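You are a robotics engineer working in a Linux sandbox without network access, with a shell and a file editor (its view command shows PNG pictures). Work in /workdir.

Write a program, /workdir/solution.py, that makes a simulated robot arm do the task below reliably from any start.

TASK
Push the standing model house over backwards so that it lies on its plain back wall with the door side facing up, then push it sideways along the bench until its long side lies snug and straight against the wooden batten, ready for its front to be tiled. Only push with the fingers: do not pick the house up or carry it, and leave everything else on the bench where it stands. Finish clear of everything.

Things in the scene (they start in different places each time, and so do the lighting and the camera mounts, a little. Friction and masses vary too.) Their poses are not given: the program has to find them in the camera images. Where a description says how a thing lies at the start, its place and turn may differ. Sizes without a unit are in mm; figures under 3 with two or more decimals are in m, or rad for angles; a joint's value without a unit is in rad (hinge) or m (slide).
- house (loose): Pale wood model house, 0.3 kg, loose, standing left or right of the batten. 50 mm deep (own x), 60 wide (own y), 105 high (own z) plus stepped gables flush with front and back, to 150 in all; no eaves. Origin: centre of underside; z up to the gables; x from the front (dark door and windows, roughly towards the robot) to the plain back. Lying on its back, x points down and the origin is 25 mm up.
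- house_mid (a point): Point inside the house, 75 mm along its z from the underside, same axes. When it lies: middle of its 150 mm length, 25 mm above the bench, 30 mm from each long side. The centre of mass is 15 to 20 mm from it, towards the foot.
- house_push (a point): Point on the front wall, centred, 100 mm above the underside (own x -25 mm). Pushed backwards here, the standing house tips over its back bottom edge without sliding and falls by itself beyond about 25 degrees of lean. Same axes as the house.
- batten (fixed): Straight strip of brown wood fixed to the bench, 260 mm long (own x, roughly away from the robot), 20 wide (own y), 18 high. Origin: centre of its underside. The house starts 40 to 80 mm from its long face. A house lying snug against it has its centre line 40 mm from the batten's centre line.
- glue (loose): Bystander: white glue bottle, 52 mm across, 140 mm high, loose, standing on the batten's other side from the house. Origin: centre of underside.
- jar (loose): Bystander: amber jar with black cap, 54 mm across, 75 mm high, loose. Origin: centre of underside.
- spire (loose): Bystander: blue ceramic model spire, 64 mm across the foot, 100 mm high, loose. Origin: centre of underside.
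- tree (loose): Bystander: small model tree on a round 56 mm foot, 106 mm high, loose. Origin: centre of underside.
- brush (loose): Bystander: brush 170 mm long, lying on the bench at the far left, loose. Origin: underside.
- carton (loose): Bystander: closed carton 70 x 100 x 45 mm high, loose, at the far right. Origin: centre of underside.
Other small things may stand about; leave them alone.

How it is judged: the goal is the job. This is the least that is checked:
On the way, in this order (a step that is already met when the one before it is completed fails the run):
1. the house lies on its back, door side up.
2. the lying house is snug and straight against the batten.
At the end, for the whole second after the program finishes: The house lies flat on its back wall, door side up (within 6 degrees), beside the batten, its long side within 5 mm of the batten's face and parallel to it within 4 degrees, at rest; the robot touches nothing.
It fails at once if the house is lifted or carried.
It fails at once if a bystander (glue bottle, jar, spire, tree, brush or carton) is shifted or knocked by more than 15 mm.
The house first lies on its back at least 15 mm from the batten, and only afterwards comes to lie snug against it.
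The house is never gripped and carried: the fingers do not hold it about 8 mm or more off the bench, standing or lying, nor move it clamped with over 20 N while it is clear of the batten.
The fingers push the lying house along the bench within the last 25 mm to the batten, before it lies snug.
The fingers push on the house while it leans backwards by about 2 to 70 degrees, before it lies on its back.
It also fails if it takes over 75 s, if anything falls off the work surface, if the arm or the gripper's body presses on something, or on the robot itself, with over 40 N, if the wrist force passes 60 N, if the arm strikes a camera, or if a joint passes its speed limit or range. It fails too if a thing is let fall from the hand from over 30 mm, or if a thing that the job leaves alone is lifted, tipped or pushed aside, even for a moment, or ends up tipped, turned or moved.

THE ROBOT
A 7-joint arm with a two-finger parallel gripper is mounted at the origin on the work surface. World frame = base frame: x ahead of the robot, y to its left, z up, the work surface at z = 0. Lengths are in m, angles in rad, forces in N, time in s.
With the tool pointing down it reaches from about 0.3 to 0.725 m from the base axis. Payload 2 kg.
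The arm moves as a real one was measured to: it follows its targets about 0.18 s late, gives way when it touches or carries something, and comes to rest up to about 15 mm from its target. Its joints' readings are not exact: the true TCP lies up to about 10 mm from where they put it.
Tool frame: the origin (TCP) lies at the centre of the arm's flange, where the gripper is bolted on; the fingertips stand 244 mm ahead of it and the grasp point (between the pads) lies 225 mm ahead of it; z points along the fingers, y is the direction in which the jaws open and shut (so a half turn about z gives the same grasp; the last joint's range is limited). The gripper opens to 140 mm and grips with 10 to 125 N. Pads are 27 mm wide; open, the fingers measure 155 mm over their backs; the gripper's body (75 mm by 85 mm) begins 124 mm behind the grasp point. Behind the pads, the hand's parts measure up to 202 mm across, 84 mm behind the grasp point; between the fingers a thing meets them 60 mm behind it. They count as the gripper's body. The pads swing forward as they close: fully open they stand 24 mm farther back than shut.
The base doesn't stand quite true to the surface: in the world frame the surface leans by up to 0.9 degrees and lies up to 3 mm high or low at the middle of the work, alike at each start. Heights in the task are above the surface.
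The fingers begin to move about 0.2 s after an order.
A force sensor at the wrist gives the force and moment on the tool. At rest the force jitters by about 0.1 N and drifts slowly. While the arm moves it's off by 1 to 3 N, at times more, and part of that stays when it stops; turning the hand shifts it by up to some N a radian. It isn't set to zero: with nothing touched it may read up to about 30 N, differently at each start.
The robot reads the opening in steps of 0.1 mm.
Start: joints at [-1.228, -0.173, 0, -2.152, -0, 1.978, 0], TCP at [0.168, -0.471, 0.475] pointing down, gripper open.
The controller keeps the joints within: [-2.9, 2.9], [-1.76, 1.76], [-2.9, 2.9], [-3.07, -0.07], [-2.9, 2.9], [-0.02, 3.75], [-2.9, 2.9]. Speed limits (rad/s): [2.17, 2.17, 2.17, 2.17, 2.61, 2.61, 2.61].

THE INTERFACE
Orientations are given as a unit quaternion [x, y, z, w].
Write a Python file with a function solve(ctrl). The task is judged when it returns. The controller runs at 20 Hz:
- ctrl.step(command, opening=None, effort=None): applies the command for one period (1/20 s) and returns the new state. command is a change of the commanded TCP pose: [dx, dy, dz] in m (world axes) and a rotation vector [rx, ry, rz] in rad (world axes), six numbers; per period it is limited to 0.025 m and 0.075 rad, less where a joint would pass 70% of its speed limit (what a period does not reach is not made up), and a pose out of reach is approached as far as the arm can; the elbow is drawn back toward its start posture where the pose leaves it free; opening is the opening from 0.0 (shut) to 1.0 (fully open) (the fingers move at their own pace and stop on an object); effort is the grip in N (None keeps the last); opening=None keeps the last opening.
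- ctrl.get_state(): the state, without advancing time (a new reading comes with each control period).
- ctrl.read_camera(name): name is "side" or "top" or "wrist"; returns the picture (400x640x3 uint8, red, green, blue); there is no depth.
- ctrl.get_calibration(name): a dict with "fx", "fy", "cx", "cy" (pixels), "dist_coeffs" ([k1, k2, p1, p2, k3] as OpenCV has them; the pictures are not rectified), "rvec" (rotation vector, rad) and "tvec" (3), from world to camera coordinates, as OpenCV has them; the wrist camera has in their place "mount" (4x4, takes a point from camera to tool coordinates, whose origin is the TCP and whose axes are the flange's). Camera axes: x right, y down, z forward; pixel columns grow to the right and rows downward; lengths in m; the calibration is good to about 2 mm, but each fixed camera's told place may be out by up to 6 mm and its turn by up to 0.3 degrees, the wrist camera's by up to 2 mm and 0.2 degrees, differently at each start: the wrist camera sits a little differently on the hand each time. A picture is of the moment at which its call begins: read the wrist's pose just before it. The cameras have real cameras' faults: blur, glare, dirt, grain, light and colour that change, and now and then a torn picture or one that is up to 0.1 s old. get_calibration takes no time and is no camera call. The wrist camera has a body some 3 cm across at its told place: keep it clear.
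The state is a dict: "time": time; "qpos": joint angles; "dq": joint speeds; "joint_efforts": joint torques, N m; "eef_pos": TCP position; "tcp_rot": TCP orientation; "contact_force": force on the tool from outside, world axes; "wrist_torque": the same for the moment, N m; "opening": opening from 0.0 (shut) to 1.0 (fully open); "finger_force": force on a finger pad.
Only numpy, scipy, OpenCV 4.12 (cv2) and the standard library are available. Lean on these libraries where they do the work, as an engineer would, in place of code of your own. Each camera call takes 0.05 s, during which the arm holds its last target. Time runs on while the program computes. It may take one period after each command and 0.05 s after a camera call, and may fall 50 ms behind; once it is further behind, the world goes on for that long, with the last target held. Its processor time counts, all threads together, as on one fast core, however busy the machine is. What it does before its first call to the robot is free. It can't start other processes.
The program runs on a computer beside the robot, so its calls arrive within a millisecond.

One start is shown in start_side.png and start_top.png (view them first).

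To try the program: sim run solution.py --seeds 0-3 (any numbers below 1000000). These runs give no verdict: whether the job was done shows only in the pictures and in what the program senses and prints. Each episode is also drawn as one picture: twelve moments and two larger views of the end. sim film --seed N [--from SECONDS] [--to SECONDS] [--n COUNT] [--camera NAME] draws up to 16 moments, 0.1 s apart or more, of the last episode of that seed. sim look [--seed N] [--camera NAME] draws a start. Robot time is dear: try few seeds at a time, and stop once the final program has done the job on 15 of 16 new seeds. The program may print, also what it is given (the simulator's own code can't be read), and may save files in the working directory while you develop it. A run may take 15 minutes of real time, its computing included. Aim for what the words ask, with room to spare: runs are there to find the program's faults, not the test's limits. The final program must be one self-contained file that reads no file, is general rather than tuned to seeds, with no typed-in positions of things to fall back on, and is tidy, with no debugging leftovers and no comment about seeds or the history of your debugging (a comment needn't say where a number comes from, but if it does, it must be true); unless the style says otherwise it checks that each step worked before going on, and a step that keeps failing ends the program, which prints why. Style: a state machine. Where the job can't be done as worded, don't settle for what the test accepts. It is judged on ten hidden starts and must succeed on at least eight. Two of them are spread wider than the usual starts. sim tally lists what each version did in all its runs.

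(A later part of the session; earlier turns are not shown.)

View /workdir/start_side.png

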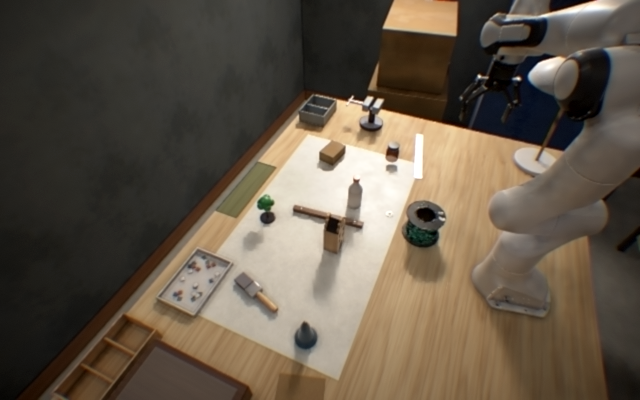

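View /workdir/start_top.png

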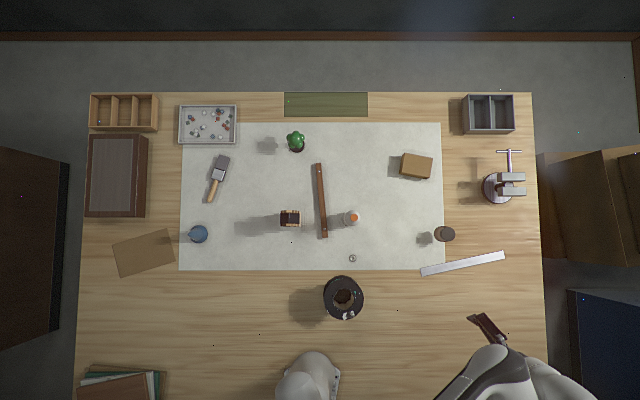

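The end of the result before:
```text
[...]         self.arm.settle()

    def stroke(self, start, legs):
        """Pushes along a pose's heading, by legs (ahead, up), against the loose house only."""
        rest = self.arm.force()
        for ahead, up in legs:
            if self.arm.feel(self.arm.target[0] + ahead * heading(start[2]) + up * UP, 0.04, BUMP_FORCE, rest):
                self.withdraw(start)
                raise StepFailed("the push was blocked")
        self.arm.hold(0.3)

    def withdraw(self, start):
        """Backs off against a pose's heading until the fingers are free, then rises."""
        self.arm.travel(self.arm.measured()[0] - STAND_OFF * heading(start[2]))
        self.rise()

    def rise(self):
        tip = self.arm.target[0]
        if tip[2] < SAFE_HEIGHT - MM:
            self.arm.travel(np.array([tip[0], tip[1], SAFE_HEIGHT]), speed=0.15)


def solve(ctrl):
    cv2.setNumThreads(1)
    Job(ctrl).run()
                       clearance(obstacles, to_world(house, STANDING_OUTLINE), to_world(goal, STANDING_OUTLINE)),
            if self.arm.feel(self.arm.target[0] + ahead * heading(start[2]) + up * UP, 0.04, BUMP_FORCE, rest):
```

```bash
cd /workdir; python3 - <<'E'
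s=open('solution.py').read()
def rep(a,b):
    global s
    assert s.count(a)==1,(a,s.count(a)); s=s.replace(a,b)
rep("PUSH_REACH = 0.770","PUSH_REACH = 0.768")
rep("[30 * MM, 4 * DEG]","[50 * MM, 7 * DEG]")
rep("self.arm.measured()[0] - STAND_OFF * heading(start[2]))\n","self.arm.measured()[0] - 18 * MM * heading(start[2]))\n        self.arm.hold(0.15)\n")
rep('''            room = min(room_to_tip(batten, goal, obstacles),
                       clearance(obstacles, to_world(house, STANDING_OUTLINE), to_world(goal, STANDING_OUTLINE)),
                       clearance(obstacles, finger_outline(slide_start(house, yaw, distance), SLIDE_OPENING)))
''','''            ends = [to_world(pose, STANDING_OUTLINE) for pose in (house, goal)]
            fingers = finger_outline(slide_start(house, yaw, distance), SLIDE_OPENING)
            room = min(room_to_tip(batten, goal, obstacles),
                       clearance(obstacles, *ends), clearance(obstacles, fingers))
''')
rep('''            if self.arm.feel(self.arm.target[0] + ahead * heading(start[2]) + up * UP, 0.04, BUMP_FORCE, rest):
''','''            end = self.arm.target[0] + ahead * heading(start[2]) + up * UP
            if self.arm.feel(end, 0.04, BUMP_FORCE, rest):
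''')
rep('''SLIDE_LEAN, PUSH_LEAN = 9 * DEG, 4 * DEG            # so that only the tips touch the house''','''SLIDE_LEAN = 9 * DEG          # the hand leans back so that only the tips touch the house
PUSH_LEAN = 4 * DEG''')
rep('''        self.lower(start, LOW_HEIGHT, SLIDE_OPENING, yaw, SLIDE_LEAN)
        self.stroke(start, [(stroke, 0.0)])
''','''        self.lower(start, LOW_HEIGHT, SLIDE_OPENING, yaw, SLIDE_LEAN)
        self.stroke(start, [(stroke, 0.0)])
''')
open('solution.py','w').write(s)
E
sim run solution.py --seeds 3; sim run solution.py --seeds 100-107
```

```text
seed 3: ran (42.8 s, 1.5 s of it while the program computed)
  peaks (forces smoothed over 0.04 s; joint_speed as a share of its limit): {'wrist_N': 7.69, 'joint_speed': 0.62}
  printed:
    standing house: match 0.44, room to fall -16 mm
    sliding it 40 mm, turning it 15 deg
    standing house: match 0.49, room to fall 18 mm
    lying house: match 0.42, gap 48.2 to 58.3 mm, 5.5 deg off parallel
    lying house: match 0.46, gap -0.7 to -0.5 mm, -0.1 deg off parallel
seed 3 drawn, picture: /workdir/pics/film_28_3.png
1 run
seed 100: ran (31.8 s, 1.3 s of it while the program computed)
  peaks (forces smoothed over 0.04 s; joint_speed as a share of its limit): {'wrist_N': 8.02, 'joint_speed': 0.5}
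  printed:
    standing house: match 0.39, room to fall 11 mm
    lying house: match 0.31, gap 71.3 to 90.2 mm, 10.4 deg off parallel
    lying house: match 0.44, gap 0.0 to 0.4 mm, -0.2 deg off parallel
seed 101: ran (42.64 s, 1.69 s of it while the program computed)
  peaks (forces smoothed over 0.04 s; joint_speed as a share of its limit): {'wrist_N': 7.8, 'joint_speed': 0.43}
  printed:
    standing house: match 0.44, room to fall -16 mm
    sliding it -105 mm, turning it 0 deg
    standing house: match 0.49, room to fall 14 mm
    lying house: match 0.41, gap 61.7 to 68.6 mm, -3.8 deg off parallel
    lying house: match 0.46, gap -0.5 to 0.1 mm, -0.4 deg off parallel
seed 102: ran (31.2 s, 1.25 s of it while the program computed)
  peaks (forces smoothed over 0.04 s; joint_speed as a share of its limit): {'wrist_N': 8.07, 'joint_speed': 0.43}
  printed:
    standing house: match 0.41, room to fall 30 mm
    lying house: match 0.33, gap 64.2 to 67.1 mm, 1.5 deg off parallel
    lying house: match 0.34, gap -0.3 to -0.1 mm, -0.1 deg off parallel
seed 103: ran (31.03 s, 1.43 s of it while the program computed)
  peaks (forces smoothed over 0.04 s; joint_speed as a share of its limit): {'wrist_N': 8.2, 'joint_speed': 0.45}
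  printed:
    standing house: match 0.37, room to fall 43 mm
    lying house: match 0.39, gap 55.0 to 63.2 mm, 4.5 deg off parallel
    lying house: match 0.44, gap -0.1 to 0.5 mm, -0.4 deg off parallel
seed 104: ran (30.37 s, 1.57 s of it while the program computed)
  peaks (forces smoothed over 0.04 s; joint_speed as a share of its limit): {'wrist_N': 8.41, 'joint_speed': 0.39}
  printed:
    standing house: match 0.39, room to fall 21 mm
    lying house: match 0.31, gap 64.0 to 68.4 mm, -2.4 deg off parallel
    lying house: match 0.41, gap 0.1 to 0.1 mm, 0.0 deg off parallel
seed 105: ran (30.55 s, 1.6 s of it while the program computed)
  peaks (forces smoothed over 0.04 s; joint_speed as a share of its limit): {'wrist_N': 7.98, 'joint_speed': 0.45}
  printed:
    standing house: match 0.40, room to fall 52 mm
    lying house: match 0.40, gap 64.4 to 66.7 mm, 1.2 deg off parallel
    lying house: match 0.42, gap -0.4 to -0.1 mm, -0.2 deg off parallel
seed 106: ran (31.68 s, 1.83 s of it while the program computed)
  peaks (forces smoothed over 0.04 s; joint_speed as a share of its limit): {'wrist_N': 7.93, 'joint_speed': 0.42}
  printed:
    standing house: match 0.41, room to fall 23 mm
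    lying house: match 0.42, gap 36.0 to 50.0 mm, -7.6 deg off parallel
    lying house: match 0.49, gap 0.3 to 0.4 mm, -0.1 deg off parallel
seed 107: ran (40.95 s, 1.8 s of it while the program computed)
  peaks (forces smoothed over 0.04 s; joint_speed as a share of its limit): {'wrist_N': 7.96, 'joint_speed': 0.43}
  printed:
    standing house: match 0.44, room to fall 10 mm
    sliding it -30 mm, turning it 0 deg
    standing house: match 0.45, room to fall 14 mm
    lying house: match 0.44, gap 29.3 to 51.9 mm, 12.5 deg off parallel
    lying house: match 0.44, gap -0.9 to -0.6 mm, 0.1 deg off parallel
seed 100 drawn, picture: /workdir/pics/film_36_100.png
seed 101 drawn, picture: /workdir/pics/film_36_101.png
seed 102 drawn, picture: /workdir/pics/film_36_102.png
seed 103 drawn, picture: /workdir/pics/film_36_103.png
seed 104 drawn, picture: /workdir/pics/film_36_104.png
seed 105 drawn, picture: /workdir/pics/film_36_105.png
seed 106 drawn, picture: /workdir/pics/film_36_106.png
seed 107 drawn, picture: /workdir/pics/film_36_107.png
8 run
```

```bash
cd /workdir; cat > ends.py <<'E'
import cv2,numpy as np,sys,subprocess
o=[]
for f in sys.argv[1:]:
    s=f.split('_')[-1][:-4];a=cv2.imread(f)
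    p=subprocess.run(['sim','look','--seed',s,'--camera','top'],capture_output=True,text=True).stdout.split()[-1]
    st=cv2.resize(cv2.imread(p)[100:325,170:470],(480,360),interpolation=cv2.INTER_CUBIC)
    x=np.hstack([st,cv2.resize(a[675:,:600],(480,360))]);cv2.putText(x,s,(5,350),0,.8,(0,0,255),2);o.append(x)
cv2.imwrite('m.png',np.vstack([np.hstack(o[i:i+2]) for i in range(0,len(o),2)]))
E
python3 ends.py pics/film_36_10?.png
```

View /workdir/m.png

View /workdir/pics/film_36_101.png

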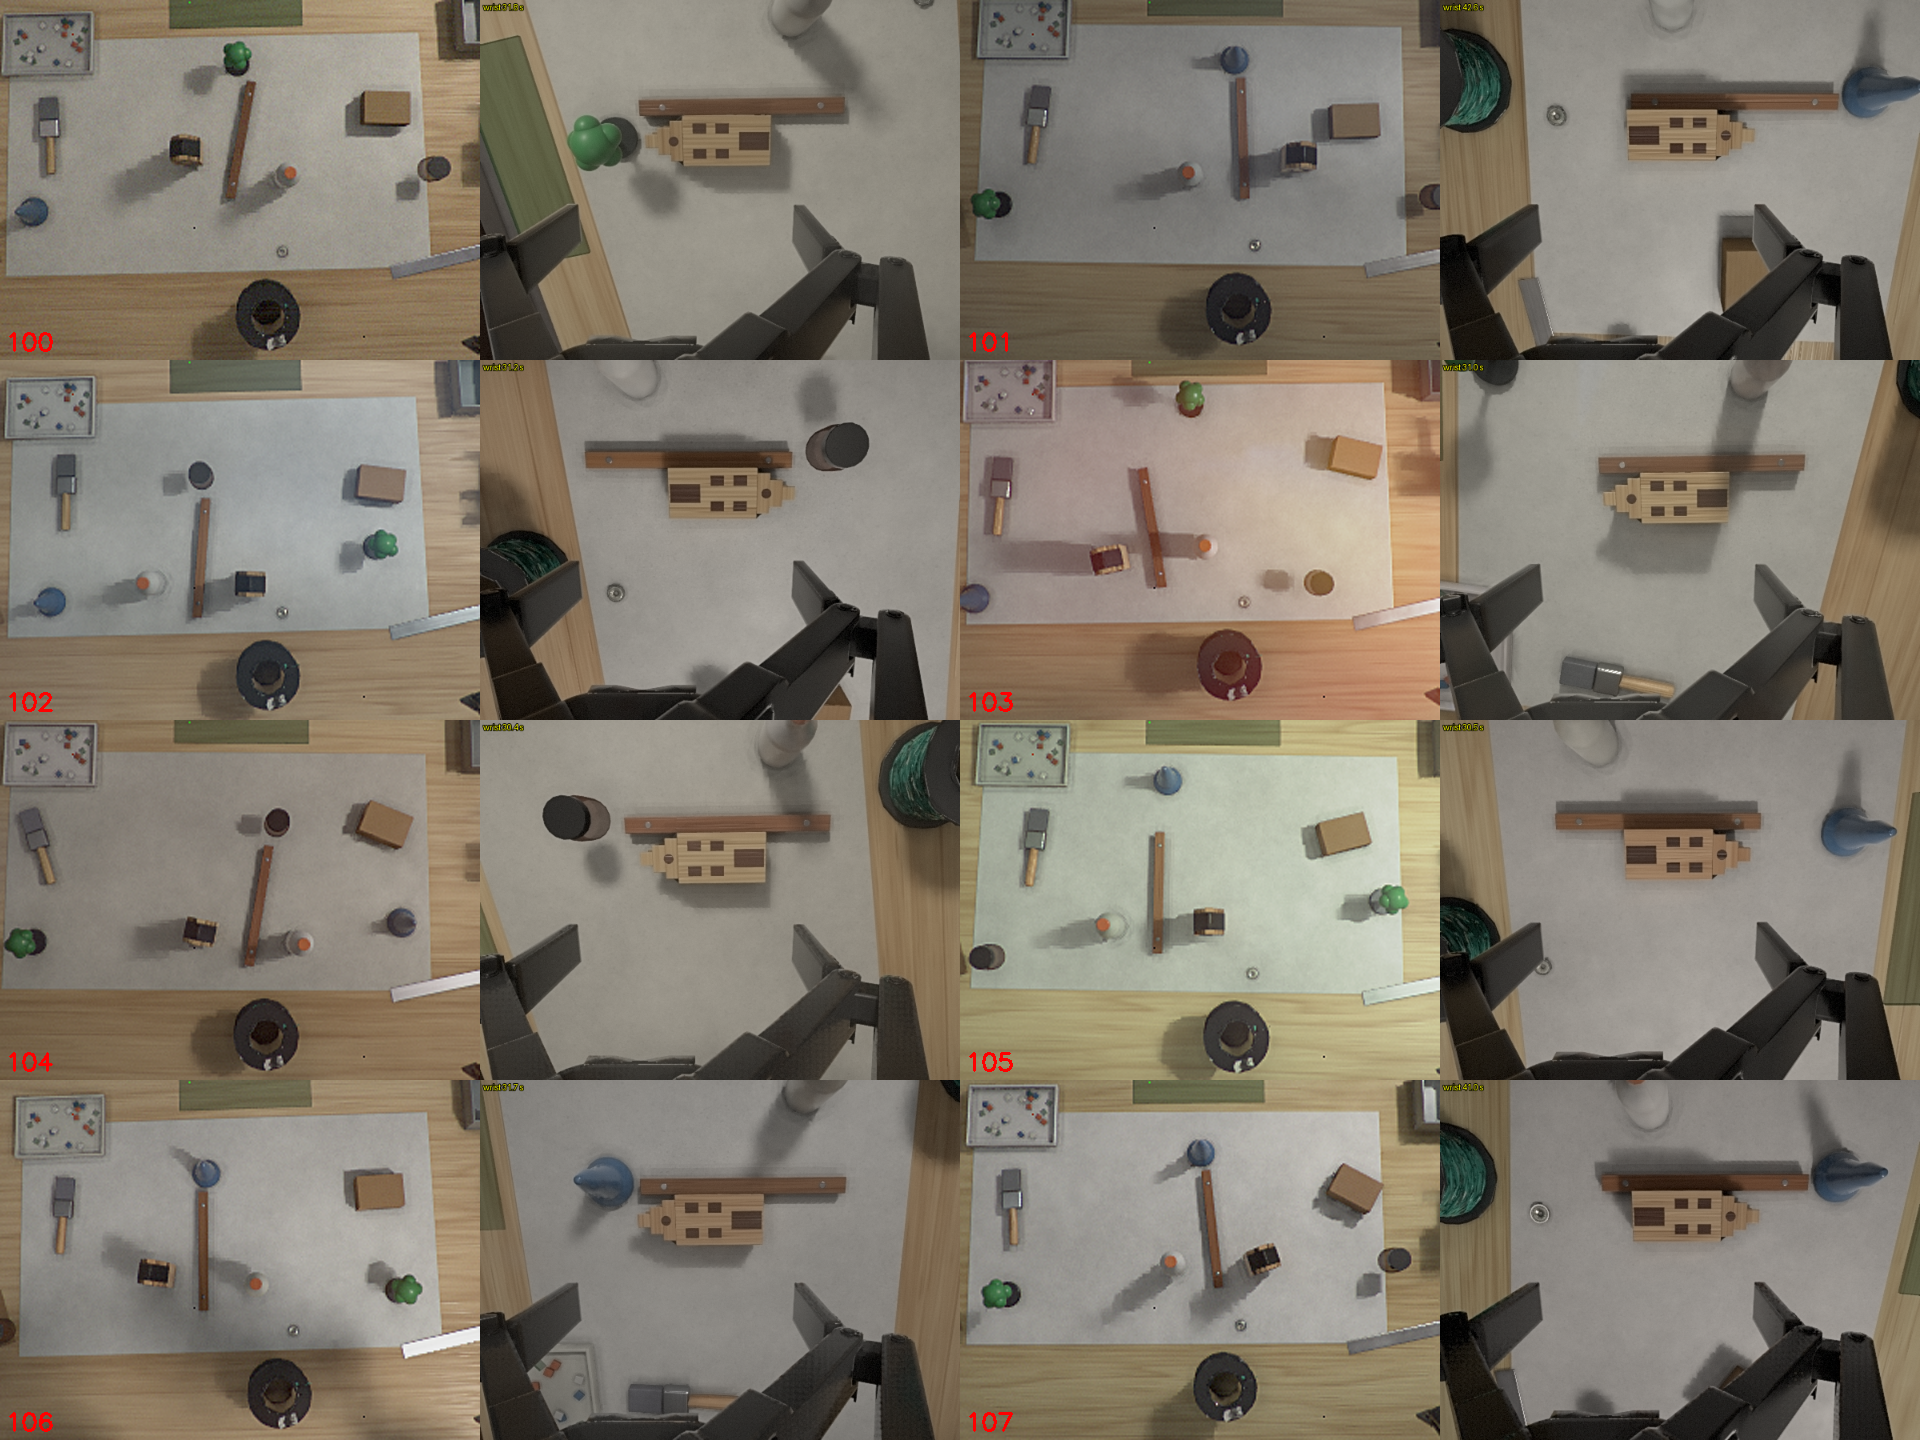

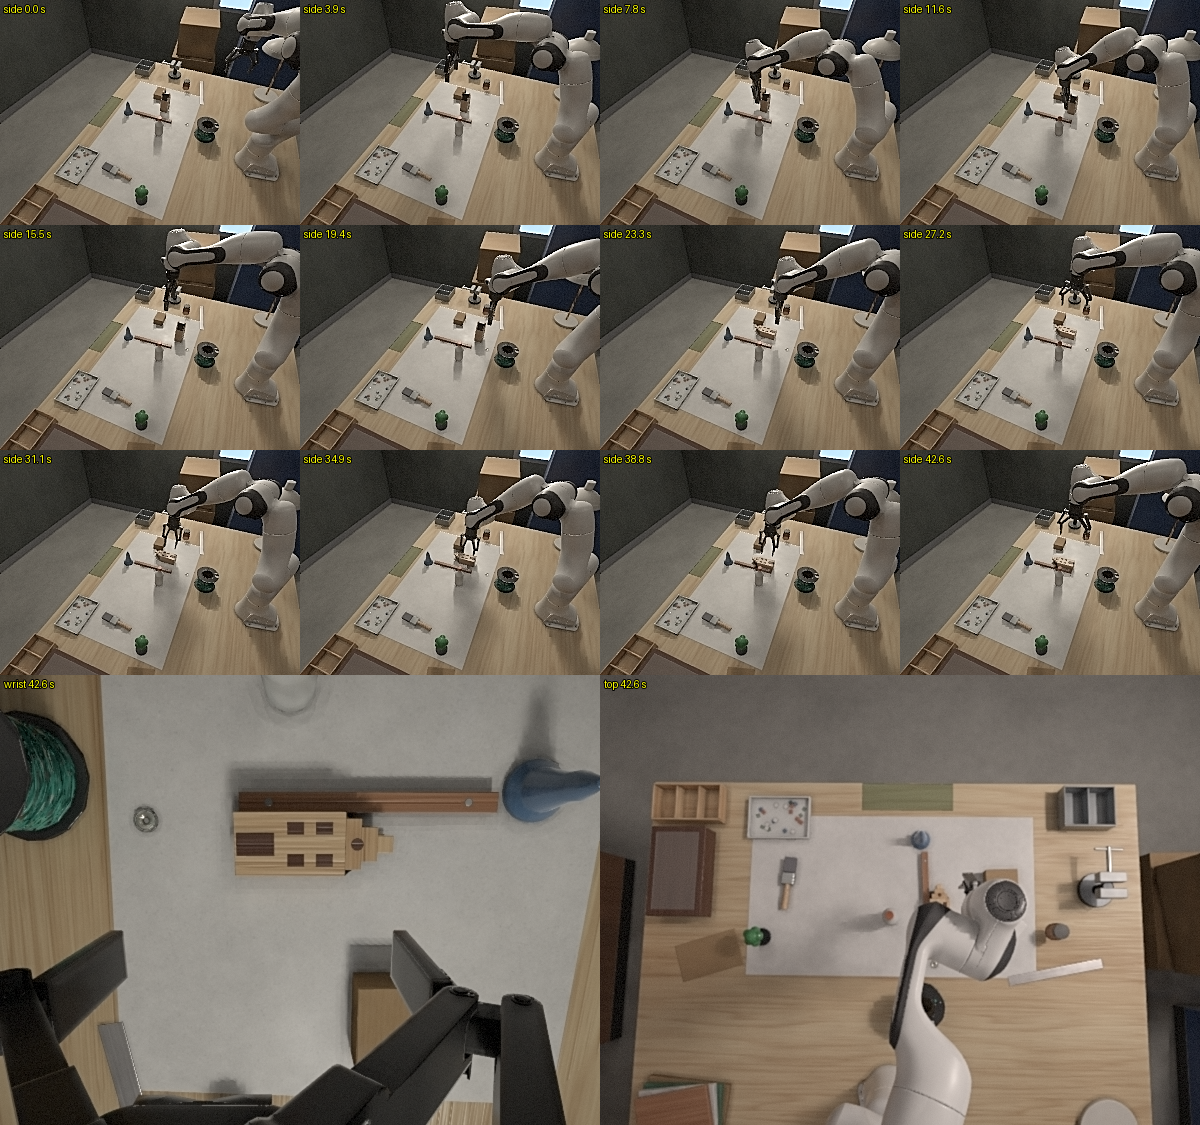

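```bash
cd /workdir; sim run solution.py --seeds 108-115 | tee out.txt; python3 ends.py $(grep -o 'pics/film.*png' out.txt); sim tally | tail -8
```

View /workdir/m.png

```text
seed 108: ran (30.31 s, 1.66 s of it while the program computed)
  peaks (forces smoothed over 0.04 s; joint_speed as a share of its limit): {'wrist_N': 8.18, 'joint_speed': 0.45}
  printed:
    standing house: match 0.46, room to fall 22 mm
    lying house: match 0.43, gap 36.3 to 54.4 mm, 9.9 deg off parallel
    lying house: match 0.48, gap -0.7 to 0.1 mm, -0.4 deg off parallel
seed 109: ran (31.52 s, 1.38 s of it while the program computed)
  peaks (forces smoothed over 0.04 s; joint_speed as a share of its limit): {'wrist_N': 8.08, 'joint_speed': 0.47}
  printed:
    standing house: match 0.41, room to fall 31 mm
    lying house: match 0.42, gap 56.0 to 56.1 mm, -0.0 deg off parallel
    lying house: match 0.44, gap 0.3 to 0.5 mm, -0.1 deg off parallel
seed 110: ran (42.62 s, 1.72 s of it while the program computed)
  peaks (forces smoothed over 0.04 s; joint_speed as a share of its limit): {'wrist_N': 7.65, 'joint_speed': 0.55}
  printed:
    standing house: match 0.39, room to fall -14 mm
    sliding it -30 mm, turning it 0 deg
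    standing house: match 0.40, room to fall 17 mm
    lying house: match 0.35, gap 72.4 to 79.7 mm, 4.0 deg off parallel
    lying house: match 0.37, gap -0.2 to 0.5 mm, 0.4 deg off parallel
seed 111: ran (42.33 s, 2.08 s of it while the program computed)
  peaks (forces smoothed over 0.04 s; joint_speed as a share of its limit): {'wrist_N': 9.03, 'joint_speed': 0.52}
  printed:
    standing house: match 0.36, room to fall -31 mm
    sliding it -50 mm, turning it 0 deg
    standing house: match 0.34, room to fall 21 mm
    lying house: match 0.41, gap 50.7 to 72.8 mm, 12.1 deg off parallel
    lying house: match 0.46, gap 0.6 to 1.3 mm, -0.4 deg off parallel
seed 112: ran (31.92 s, 1.43 s of it while the program computed)
  peaks (forces smoothed over 0.04 s; joint_speed as a share of its limit): {'wrist_N': 7.96, 'joint_speed': 0.51}
  printed:
    standing house: match 0.41, room to fall 36 mm
    lying house: match 0.43, gap 49.3 to 59.0 mm, -5.3 deg off parallel
    lying house: match 0.49, gap 0.4 to 0.5 mm, 0.0 deg off parallel
seed 113: ran (30.83 s, 1.48 s of it while the program computed)
  peaks (forces smoothed over 0.04 s; joint_speed as a share of its limit): {'wrist_N': 7.26, 'joint_speed': 0.43}
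  printed:
    standing house: match 0.44, room to fall 25 mm
    lying house: match 0.37, gap 60.6 to 76.1 mm, -8.5 deg off parallel
    lying house: match 0.46, gap -0.8 to -0.4 mm, -0.2 deg off parallel
seed 114: ran (31.65 s, 1.4 s of it while the program computed)
  peaks (forces smoothed over 0.04 s; joint_speed as a share of its limit): {'wrist_N': 8.05, 'joint_speed': 0.44}
  printed:
    standing house: match 0.38, room to fall 55 mm
    lying house: match 0.39, gap 67.0 to 68.0 mm, 0.5 deg off parallel
    lying house: match 0.47, gap 0.4 to 0.5 mm, -0.1 deg off parallel
seed 115: ran (31.81 s, 1.71 s of it while the program computed)
  peaks (forces smoothed over 0.04 s; joint_speed as a share of its limit): {'wrist_N': 7.68, 'joint_speed': 0.45}
  printed:
    standing house: match 0.36, room to fall 53 mm
    lying house: match 0.39, gap 64.7 to 69.2 mm, -2.4 deg off parallel
    lying house: match 0.43, gap -0.3 to 0.0 mm, 0.2 deg off parallel
seed 108 drawn, picture: /workdir/pics/film_44_108.png
seed 109 drawn, picture: /workdir/pics/film_44_109.png
seed 110 drawn, picture: /workdir/pics/film_44_110.png
seed 111 drawn, picture: /workdir/pics/film_44_111.png
seed 112 drawn, picture: /workdir/pics/film_44_112.png
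seed 113 drawn, picture: /workdir/pics/film_44_113.png
seed 114 drawn, picture: /workdir/pics/film_44_114.png
seed 115 drawn, picture: /workdir/pics/film_44_115.png
8 run
version 2, probe.py: 2 runs, on seeds 3,16; peak wrist force 2 N, highest fall 0 mm, largest shift of a thing to be left alone 0 mm
version 3, dbg.py: 1 runs, on seeds 1; peak wrist force 5 N, highest fall 0 mm, largest shift of a thing to be left alone 0 mm
version 4, dbg.py: 3 runs, on seeds 3,16,20; peak wrist force 8 N, highest fall 0 mm, largest shift of a thing to be left alone 0 mm
version 5, surv.py: 12 runs, on seeds 2,8-9,11,17,21,23,31-32,37,39-40; peak wrist force 1 N, highest fall 0 mm, largest shift of a thing to be left alone 0 mm
version 6, dbg.py: 3 runs, on seeds 8,20-21; peak wrist force 8 N, highest fall 0 mm, largest shift of a thing to be left alone 0 mm
version 7, dbg.py: 2 runs, on seeds 14,37; peak wrist force 8 N, highest fall 0 mm, largest shift of a thing to be left alone 0 mm
version 8, dbg.py: 3 runs, on seeds 3,16,37; peak wrist force 8 N, highest fall 0 mm, largest shift of a thing to be left alone 0 mm
version 9, solution.py as it stands: 17 runs, on seeds 3,100-115; peak wrist force 9 N, highest fall 0 mm, largest shift of a thing to be left alone 0 mm
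```

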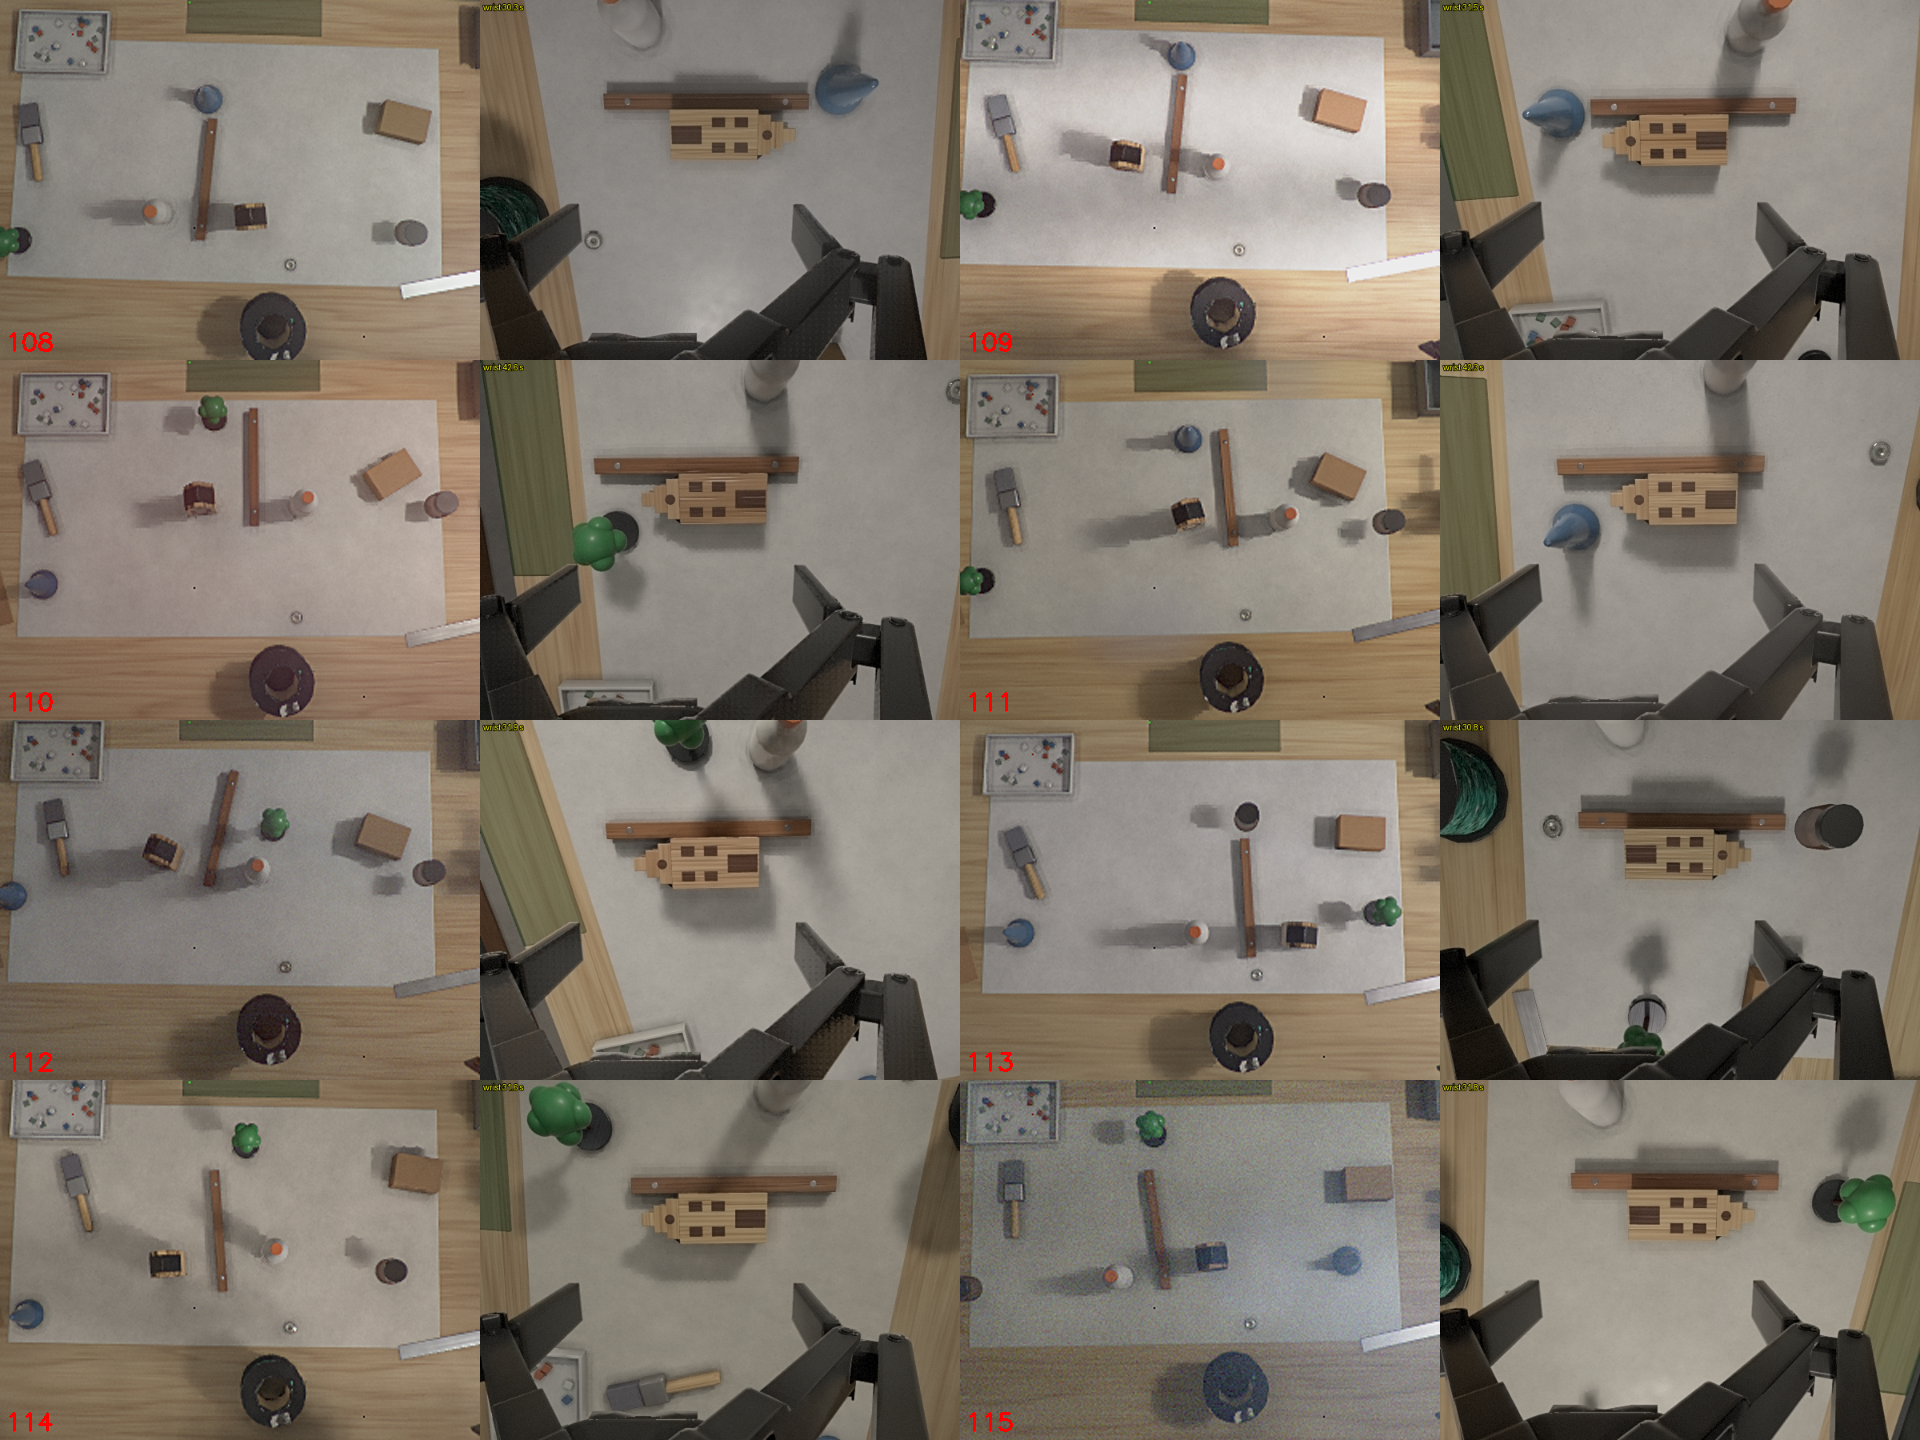

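```bash
cd /workdir; grep -n -i -E 'dbg|seed|pickle|open\(|imwrite' solution.py; wc -l solution.py; sed -n 1,25p solution.py
```

```text
779 solution.py
"""Tip the model house onto its back, then push it snug against the batten.

The top camera gives a rough layout, the wrist camera gives the poses that the
pushes are planned from.  If the house would land on a bystander or too near
the batten, it is first slid, still standing, to a place where it has room.

Poses on the bench are arrays (x, y, yaw, bench height); units are m, rad, N.
"""
from collections import deque

import cv2
import numpy as np
from scipy.spatial import ConvexHull
from scipy.spatial.transform import Rotation, Slerp

MM = 0.001
DEG = np.pi / 180
UP = np.array([0.0, 0.0, 1.0])

HALF_DEPTH, HALF_WIDTH = 25 * MM, 30 * MM                 # house
WALL_HEIGHT, HOUSE_HEIGHT = 105 * MM, 150 * MM
BATTEN_HALF_LENGTH, BATTEN_HALF_WIDTH, BATTEN_HEIGHT = 130 * MM, 10 * MM, 18 * MM
JAR_HEIGHT = 75 * MM
```

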